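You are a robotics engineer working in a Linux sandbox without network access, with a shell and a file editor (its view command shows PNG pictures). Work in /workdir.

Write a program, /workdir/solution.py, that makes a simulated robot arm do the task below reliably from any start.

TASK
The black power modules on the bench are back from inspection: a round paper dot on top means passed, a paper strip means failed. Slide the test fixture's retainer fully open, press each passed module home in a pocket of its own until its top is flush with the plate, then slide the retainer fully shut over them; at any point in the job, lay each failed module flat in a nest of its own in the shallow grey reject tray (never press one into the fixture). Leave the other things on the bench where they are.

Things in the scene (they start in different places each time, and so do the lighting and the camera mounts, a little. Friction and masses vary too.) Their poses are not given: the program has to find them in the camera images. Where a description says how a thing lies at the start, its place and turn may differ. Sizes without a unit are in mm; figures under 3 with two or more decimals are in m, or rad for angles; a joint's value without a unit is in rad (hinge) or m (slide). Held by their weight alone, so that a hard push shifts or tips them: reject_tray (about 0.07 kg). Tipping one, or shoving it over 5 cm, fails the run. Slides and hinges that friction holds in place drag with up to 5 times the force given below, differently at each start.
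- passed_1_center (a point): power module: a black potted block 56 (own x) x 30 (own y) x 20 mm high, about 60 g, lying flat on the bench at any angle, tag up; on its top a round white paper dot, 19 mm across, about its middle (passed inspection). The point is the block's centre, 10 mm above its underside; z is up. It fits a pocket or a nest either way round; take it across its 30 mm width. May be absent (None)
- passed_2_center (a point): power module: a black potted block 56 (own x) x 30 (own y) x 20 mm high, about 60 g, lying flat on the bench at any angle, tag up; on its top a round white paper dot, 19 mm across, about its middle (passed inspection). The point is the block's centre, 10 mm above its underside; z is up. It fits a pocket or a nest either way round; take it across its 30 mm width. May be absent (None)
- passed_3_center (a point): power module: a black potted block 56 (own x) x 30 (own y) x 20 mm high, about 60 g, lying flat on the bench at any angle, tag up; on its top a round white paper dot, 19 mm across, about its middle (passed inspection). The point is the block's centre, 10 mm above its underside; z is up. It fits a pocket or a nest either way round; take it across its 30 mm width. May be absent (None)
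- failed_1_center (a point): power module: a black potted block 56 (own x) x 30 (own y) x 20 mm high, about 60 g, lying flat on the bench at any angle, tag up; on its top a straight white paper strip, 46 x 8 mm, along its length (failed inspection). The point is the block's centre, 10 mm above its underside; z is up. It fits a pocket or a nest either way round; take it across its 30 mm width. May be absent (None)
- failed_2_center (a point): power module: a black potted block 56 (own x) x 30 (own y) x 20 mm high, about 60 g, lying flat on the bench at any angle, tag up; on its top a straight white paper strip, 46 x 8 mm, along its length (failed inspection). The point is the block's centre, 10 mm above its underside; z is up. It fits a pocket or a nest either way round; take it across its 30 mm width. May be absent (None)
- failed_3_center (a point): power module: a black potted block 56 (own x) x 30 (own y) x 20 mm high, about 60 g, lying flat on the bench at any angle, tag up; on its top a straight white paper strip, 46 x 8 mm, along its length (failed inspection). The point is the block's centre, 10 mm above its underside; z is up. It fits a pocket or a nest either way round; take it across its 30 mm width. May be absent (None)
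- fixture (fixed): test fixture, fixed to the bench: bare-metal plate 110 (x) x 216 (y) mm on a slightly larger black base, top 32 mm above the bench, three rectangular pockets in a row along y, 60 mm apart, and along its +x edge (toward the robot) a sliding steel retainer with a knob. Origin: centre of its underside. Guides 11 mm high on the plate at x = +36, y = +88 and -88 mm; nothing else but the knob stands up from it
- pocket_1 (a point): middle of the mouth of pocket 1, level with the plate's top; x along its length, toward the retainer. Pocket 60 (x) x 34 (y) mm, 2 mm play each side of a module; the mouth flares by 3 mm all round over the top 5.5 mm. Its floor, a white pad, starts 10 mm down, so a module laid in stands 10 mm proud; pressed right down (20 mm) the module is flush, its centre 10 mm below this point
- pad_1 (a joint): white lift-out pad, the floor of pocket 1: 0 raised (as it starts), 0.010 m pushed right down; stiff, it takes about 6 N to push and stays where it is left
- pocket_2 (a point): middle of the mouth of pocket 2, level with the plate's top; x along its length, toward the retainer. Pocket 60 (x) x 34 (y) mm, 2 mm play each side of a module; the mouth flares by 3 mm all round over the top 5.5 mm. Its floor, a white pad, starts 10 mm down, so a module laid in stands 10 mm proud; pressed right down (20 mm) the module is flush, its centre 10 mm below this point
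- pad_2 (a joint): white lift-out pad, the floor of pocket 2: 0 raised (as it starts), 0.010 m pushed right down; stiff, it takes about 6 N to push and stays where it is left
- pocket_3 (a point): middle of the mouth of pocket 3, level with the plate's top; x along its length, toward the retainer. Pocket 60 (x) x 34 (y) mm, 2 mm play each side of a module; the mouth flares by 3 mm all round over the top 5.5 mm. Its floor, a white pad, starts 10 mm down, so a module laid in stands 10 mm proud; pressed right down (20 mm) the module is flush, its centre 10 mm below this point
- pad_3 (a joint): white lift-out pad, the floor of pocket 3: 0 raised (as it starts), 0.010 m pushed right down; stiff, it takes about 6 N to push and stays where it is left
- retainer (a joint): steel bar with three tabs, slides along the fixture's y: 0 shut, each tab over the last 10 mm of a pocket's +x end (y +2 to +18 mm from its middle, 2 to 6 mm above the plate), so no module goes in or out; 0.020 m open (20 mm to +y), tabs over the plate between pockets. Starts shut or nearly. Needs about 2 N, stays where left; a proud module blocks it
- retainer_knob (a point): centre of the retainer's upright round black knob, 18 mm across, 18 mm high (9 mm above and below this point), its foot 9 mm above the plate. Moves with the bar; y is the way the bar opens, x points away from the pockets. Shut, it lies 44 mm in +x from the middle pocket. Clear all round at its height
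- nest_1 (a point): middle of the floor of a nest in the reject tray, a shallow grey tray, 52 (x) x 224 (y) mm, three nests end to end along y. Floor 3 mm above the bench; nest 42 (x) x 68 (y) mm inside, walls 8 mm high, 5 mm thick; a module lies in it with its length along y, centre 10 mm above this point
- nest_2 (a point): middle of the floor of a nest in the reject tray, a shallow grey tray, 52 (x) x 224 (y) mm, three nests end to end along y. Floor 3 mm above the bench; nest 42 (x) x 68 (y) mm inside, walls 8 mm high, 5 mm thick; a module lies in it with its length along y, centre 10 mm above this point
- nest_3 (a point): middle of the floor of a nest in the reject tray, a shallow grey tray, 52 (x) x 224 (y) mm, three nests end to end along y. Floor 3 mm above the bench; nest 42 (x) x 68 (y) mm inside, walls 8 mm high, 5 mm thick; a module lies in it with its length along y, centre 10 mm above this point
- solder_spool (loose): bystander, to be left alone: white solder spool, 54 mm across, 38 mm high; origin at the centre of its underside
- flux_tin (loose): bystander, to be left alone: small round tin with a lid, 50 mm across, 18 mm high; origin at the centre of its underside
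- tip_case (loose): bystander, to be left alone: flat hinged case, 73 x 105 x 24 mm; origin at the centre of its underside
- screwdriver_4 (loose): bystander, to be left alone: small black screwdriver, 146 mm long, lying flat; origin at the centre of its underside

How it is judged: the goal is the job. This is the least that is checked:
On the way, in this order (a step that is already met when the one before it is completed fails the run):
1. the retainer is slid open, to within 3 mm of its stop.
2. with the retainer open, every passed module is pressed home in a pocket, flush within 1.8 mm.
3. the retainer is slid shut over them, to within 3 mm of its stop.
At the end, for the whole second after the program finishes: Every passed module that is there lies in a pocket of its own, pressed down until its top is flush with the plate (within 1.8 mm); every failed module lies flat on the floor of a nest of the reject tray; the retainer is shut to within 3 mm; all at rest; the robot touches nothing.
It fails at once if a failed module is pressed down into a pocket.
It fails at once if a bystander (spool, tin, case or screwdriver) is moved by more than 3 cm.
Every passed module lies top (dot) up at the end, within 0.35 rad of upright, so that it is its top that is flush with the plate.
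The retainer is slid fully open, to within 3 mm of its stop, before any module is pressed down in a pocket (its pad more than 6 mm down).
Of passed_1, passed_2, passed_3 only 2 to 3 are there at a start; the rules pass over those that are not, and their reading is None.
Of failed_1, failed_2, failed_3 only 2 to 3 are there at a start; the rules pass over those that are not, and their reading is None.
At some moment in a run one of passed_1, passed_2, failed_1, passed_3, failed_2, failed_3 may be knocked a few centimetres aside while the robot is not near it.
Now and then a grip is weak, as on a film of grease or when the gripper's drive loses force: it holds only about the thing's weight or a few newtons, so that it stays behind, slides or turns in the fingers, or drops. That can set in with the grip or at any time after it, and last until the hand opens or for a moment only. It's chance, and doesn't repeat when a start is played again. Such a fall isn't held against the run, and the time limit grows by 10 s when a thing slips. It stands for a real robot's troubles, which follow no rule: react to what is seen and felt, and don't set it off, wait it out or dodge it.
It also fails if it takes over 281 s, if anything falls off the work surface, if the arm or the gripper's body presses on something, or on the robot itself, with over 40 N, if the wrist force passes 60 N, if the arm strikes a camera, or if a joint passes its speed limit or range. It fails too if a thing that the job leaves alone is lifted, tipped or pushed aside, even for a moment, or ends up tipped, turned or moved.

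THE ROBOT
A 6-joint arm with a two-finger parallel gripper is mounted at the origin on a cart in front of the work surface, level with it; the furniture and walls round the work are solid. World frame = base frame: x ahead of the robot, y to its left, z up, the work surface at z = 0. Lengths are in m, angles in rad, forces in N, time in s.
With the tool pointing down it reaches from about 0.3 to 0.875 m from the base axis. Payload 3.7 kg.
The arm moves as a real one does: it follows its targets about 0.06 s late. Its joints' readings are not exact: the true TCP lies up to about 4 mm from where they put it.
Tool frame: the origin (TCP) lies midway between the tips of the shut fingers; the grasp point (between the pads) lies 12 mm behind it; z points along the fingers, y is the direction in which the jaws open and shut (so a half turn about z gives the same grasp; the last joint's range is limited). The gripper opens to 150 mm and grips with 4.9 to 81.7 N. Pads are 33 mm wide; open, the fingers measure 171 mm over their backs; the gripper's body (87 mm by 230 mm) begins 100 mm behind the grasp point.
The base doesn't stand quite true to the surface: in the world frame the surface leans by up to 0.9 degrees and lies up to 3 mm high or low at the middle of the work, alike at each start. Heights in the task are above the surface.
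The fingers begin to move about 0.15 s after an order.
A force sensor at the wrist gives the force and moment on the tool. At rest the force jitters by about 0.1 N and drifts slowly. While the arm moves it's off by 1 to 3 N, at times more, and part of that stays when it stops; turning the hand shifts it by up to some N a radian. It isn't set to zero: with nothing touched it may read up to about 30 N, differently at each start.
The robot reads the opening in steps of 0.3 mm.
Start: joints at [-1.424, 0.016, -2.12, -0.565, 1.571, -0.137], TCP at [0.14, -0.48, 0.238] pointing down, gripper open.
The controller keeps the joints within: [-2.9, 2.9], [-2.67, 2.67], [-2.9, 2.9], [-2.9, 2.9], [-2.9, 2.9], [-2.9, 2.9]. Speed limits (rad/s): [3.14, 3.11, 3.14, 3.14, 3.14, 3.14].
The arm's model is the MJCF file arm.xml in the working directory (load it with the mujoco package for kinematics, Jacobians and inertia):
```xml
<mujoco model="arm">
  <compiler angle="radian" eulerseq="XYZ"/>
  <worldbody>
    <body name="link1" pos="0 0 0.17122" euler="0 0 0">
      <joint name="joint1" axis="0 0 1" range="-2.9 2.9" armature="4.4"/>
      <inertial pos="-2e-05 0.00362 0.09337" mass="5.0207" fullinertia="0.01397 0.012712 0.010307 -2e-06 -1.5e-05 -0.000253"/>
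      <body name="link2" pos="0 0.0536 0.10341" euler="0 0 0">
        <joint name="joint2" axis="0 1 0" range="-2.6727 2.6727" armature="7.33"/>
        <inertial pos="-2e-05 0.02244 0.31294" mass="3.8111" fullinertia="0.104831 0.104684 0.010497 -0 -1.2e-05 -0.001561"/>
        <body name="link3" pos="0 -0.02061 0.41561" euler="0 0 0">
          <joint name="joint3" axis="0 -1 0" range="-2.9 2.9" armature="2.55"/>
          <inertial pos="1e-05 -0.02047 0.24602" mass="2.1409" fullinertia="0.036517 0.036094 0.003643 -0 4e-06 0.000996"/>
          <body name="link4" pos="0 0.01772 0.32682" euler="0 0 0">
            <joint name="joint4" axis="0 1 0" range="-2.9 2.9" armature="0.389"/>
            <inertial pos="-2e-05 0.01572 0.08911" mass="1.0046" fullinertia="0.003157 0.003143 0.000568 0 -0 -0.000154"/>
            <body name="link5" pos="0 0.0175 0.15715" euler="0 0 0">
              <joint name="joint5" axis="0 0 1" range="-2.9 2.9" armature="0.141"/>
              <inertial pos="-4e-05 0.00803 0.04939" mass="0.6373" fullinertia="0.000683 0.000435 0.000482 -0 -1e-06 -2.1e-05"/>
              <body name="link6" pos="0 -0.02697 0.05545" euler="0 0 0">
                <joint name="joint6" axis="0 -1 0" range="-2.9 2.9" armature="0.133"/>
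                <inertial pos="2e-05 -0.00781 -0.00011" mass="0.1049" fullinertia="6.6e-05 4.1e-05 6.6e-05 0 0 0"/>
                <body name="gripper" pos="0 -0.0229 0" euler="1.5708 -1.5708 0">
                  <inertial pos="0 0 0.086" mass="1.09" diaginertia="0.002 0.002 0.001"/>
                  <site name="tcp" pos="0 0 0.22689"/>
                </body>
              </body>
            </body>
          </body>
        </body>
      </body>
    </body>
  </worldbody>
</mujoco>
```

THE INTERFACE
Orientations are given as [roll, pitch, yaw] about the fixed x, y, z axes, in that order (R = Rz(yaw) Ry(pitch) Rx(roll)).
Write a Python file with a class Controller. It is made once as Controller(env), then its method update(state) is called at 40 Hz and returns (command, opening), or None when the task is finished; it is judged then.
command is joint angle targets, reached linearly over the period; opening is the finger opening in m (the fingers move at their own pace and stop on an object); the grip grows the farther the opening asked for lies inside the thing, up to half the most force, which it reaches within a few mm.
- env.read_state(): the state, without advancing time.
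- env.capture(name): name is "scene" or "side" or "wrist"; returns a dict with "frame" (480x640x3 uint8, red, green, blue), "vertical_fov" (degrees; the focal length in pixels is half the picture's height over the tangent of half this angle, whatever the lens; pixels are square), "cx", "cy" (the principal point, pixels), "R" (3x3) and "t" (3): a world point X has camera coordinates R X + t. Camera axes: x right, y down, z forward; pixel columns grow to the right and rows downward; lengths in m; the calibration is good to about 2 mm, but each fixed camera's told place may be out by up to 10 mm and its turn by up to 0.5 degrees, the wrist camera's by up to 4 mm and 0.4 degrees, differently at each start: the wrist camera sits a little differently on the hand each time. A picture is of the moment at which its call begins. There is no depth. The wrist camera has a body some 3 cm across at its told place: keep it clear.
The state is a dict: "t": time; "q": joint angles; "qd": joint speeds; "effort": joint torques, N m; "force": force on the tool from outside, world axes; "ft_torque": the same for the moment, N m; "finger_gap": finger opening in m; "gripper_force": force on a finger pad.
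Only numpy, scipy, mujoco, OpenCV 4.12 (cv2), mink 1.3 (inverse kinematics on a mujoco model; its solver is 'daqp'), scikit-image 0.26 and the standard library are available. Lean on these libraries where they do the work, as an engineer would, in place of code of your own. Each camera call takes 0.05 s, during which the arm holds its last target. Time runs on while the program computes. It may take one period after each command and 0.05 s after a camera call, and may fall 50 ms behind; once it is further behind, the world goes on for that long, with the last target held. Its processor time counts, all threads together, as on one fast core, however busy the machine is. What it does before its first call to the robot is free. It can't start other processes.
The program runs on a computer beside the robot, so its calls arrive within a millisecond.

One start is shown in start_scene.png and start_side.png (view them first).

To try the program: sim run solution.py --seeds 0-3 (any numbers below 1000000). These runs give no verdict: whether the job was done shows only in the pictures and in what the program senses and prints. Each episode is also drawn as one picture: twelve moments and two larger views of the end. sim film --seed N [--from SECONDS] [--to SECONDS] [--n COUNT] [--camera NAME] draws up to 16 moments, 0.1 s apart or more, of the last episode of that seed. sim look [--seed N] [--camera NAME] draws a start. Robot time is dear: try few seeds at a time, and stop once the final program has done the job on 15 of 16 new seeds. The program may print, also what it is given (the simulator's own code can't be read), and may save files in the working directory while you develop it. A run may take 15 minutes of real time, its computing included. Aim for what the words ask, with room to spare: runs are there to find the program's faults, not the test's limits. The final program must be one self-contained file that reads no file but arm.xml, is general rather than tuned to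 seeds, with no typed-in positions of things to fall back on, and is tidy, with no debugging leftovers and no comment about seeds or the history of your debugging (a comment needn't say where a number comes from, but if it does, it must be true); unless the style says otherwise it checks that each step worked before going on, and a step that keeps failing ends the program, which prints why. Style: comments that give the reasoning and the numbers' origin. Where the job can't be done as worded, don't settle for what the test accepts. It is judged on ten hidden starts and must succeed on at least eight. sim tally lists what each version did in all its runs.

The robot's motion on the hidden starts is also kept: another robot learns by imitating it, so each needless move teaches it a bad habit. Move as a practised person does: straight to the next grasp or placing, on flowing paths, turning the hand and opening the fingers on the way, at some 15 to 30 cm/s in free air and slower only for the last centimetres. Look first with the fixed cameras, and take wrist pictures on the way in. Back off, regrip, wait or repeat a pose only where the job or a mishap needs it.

View /workdir/start_scene.png

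View /workdir/start_side.png

```bash
cd /workdir; ls -la; sim --help; sim run --help; sim look --help; sim film --help; nproc; python -V
```

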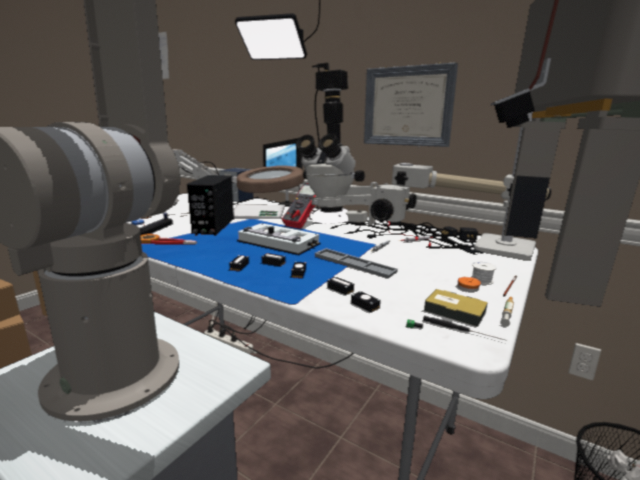

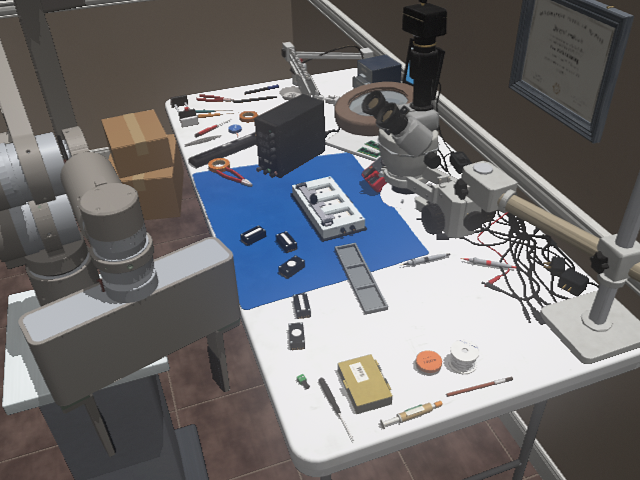

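```text
total 780
drwxr-xr-x  3 agent agent   4096 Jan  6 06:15 .
drwxr-xr-x 23 root  root    4096 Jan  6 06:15 ..
-rw-r--r--  1 agent agent   2086 Jan  1  1970 arm.xml
drwxr-xr-x  2 agent agent   4096 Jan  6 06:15 pics
-rw-r--r--  1 agent agent 362407 Jan  1  1970 start_scene.png
-rw-r--r--  1 agent agent 416049 Jan  1  1970 start_side.png
usage: sim [-h] {run,look,film,tally} ...

positional arguments:
  {run,look,film,tally}

options:
  -h, --help            show this help message and exit
usage: sim run [-h] [--seeds SEEDS] [--film] program

positional arguments:
  program

options:
  -h, --help     show this help message and exit
  --seeds SEEDS
  --film
usage: sim look [-h] [--seed SEED] [--camera CAMERA]

options:
  -h, --help       show this help message and exit
  --seed SEED
  --camera CAMERA
usage: sim film [-h] [--seed SEED] [--from START] [--to STOP] [--n N]
                [--camera CAMERA]

options:
  -h, --help       show this help message and exit
  --seed SEED
  --from START
  --to STOP
  --n N
  --camera CAMERA
4
Python 3.13.15
```

```bash
cd /workdir; mkdir -p dev; cat > dev/snap.py <<'E'
import numpy as np, pickle, os, time
class Controller:
    def __init__(s, env):
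        d={n:env.capture(n) for n in ("scene","side","wrist")}
        d['state']=env.read_state()
        k=len([f for f in os.listdir('/workdir/dev') if f.startswith('snap_')])
        pickle.dump(d,open(f'/workdir/dev/snap_{k}.pkl','wb'))
        np.set_printoptions(precision=4,suppress=True)
        for n in ("scene","side","wrist"):
            c=d[n]; print(n,c['vertical_fov'],c['cx'],c['cy'],-c['R'].T@c['t'],c['R'].ravel(), list(c))
        print(d['state'])
    def update(s,st): return None
E
sim run dev/snap.py --seeds 0-1; ls . dev pics; for s in 2 3; do sim look --seed $s --camera side; done
```

```text
seed 0: ran (1.45 s)
  peaks (forces smoothed over 0.04 s; joint_speed as a share of its limit): {'wrist_N': 0.02, 'joint_speed': 0.0}
  printed:
    scene 65.54120888632782 327.11953536276354 240.5996435248655 [-0.2172 -0.497   0.3258] [ 0.5152 -0.8568 -0.0223 -0.2604 -0.1317 -0.9565  0.8165  0.4986 -0.2909] ['frame', 'vertical_fov', 'cx', 'cy', 'R', 't']
    side 42.365180139887414 330.7799727008652 248.66175440923283 [ 0.1442 -1.0321  0.9003] [ 0.9293 -0.3692 -0.0107 -0.2358 -0.5708 -0.7865  0.2843  0.7334 -0.6175] ['frame', 'vertical_fov', 'cx', 'cy', 'R', 't']
    wrist 69.28621522642334 321.651433913704 241.47485188389962 [ 0.1543 -0.561   0.4448] [-0.9597 -0.2809  0.0014 -0.2716  0.9289  0.2517 -0.072   0.2412 -0.9678] ['frame', 'vertical_fov', 'cx', 'cy', 'R', 't']
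    {'t': 0.15, 'q': array([-1.4238,  0.0164, -2.1205, -0.5643,  1.5708, -0.1368]), 'qd': array([ 0.    ,  0.0002,  0.0003,  0.0017, -0.0008,  0.0007]), 'effort': array([ -0.0822, -17.423 ,  16.727 ,  -4.7514,  -0.0131,  -0.0034]), 'force': array([  6.6302,  12.97  , -21.6749]), 'ft_torque': array([ 0.4401, -0.0217,  0.1257]), 'gripper_force': 0.0, 'finger_gap': 0.14996500000000001}
seed 1: ran (1.45 s)
  peaks (forces smoothed over 0.04 s; joint_speed as a share of its limit): {'wrist_N': 0.02, 'joint_speed': 0.0}
  printed:
    scene 65.54120888632782 327.11953536276354 240.5996435248655 [-0.1992 -0.4774  0.3246] [ 0.5228 -0.8524  0.0066 -0.245  -0.1577 -0.9566  0.8165  0.4985 -0.2913] ['frame', 'vertical_fov', 'cx', 'cy', 'R', 't']
    side 42.365180139887414 330.7799727008652 248.66175440923283 [ 0.1616 -1.0273  0.9241] [ 0.935  -0.3547  0.0021 -0.2267 -0.602  -0.7657  0.2728  0.7154 -0.6432] ['frame', 'vertical_fov', 'cx', 'cy', 'R', 't']
    wrist 69.28621522642334 321.651433913704 241.47485188389962 [ 0.1543 -0.561   0.4448] [-0.9597 -0.2809  0.0014 -0.2716  0.9289  0.2517 -0.072   0.2412 -0.9678] ['frame', 'vertical_fov', 'cx', 'cy', 'R', 't']
    {'t': 0.15, 'q': array([-1.4238,  0.0164, -2.1205, -0.5642,  1.5708, -0.1368]), 'qd': array([-0.0006,  0.0023, -0.0015,  0.0012, -0.001 , -0.0016]), 'effort': array([ -0.0922, -17.4269,  16.728 ,  -4.7592,  -0.0129,  -0.0004]), 'force': array([  2.0225, -12.1995,  -5.5692]), 'ft_torque': array([ 0.0349, -0.0112,  0.0356]), 'gripper_force': 0.0, 'finger_gap': 0.14996500000000001}
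2 run
.:
arm.xml
dev
pics
start_scene.png
start_side.png

dev:
snap.py
snap_0.pkl
snap_1.pkl

pics:
picture: /workdir/pics/look_1.png
picture: /workdir/pics/look_2.png
```

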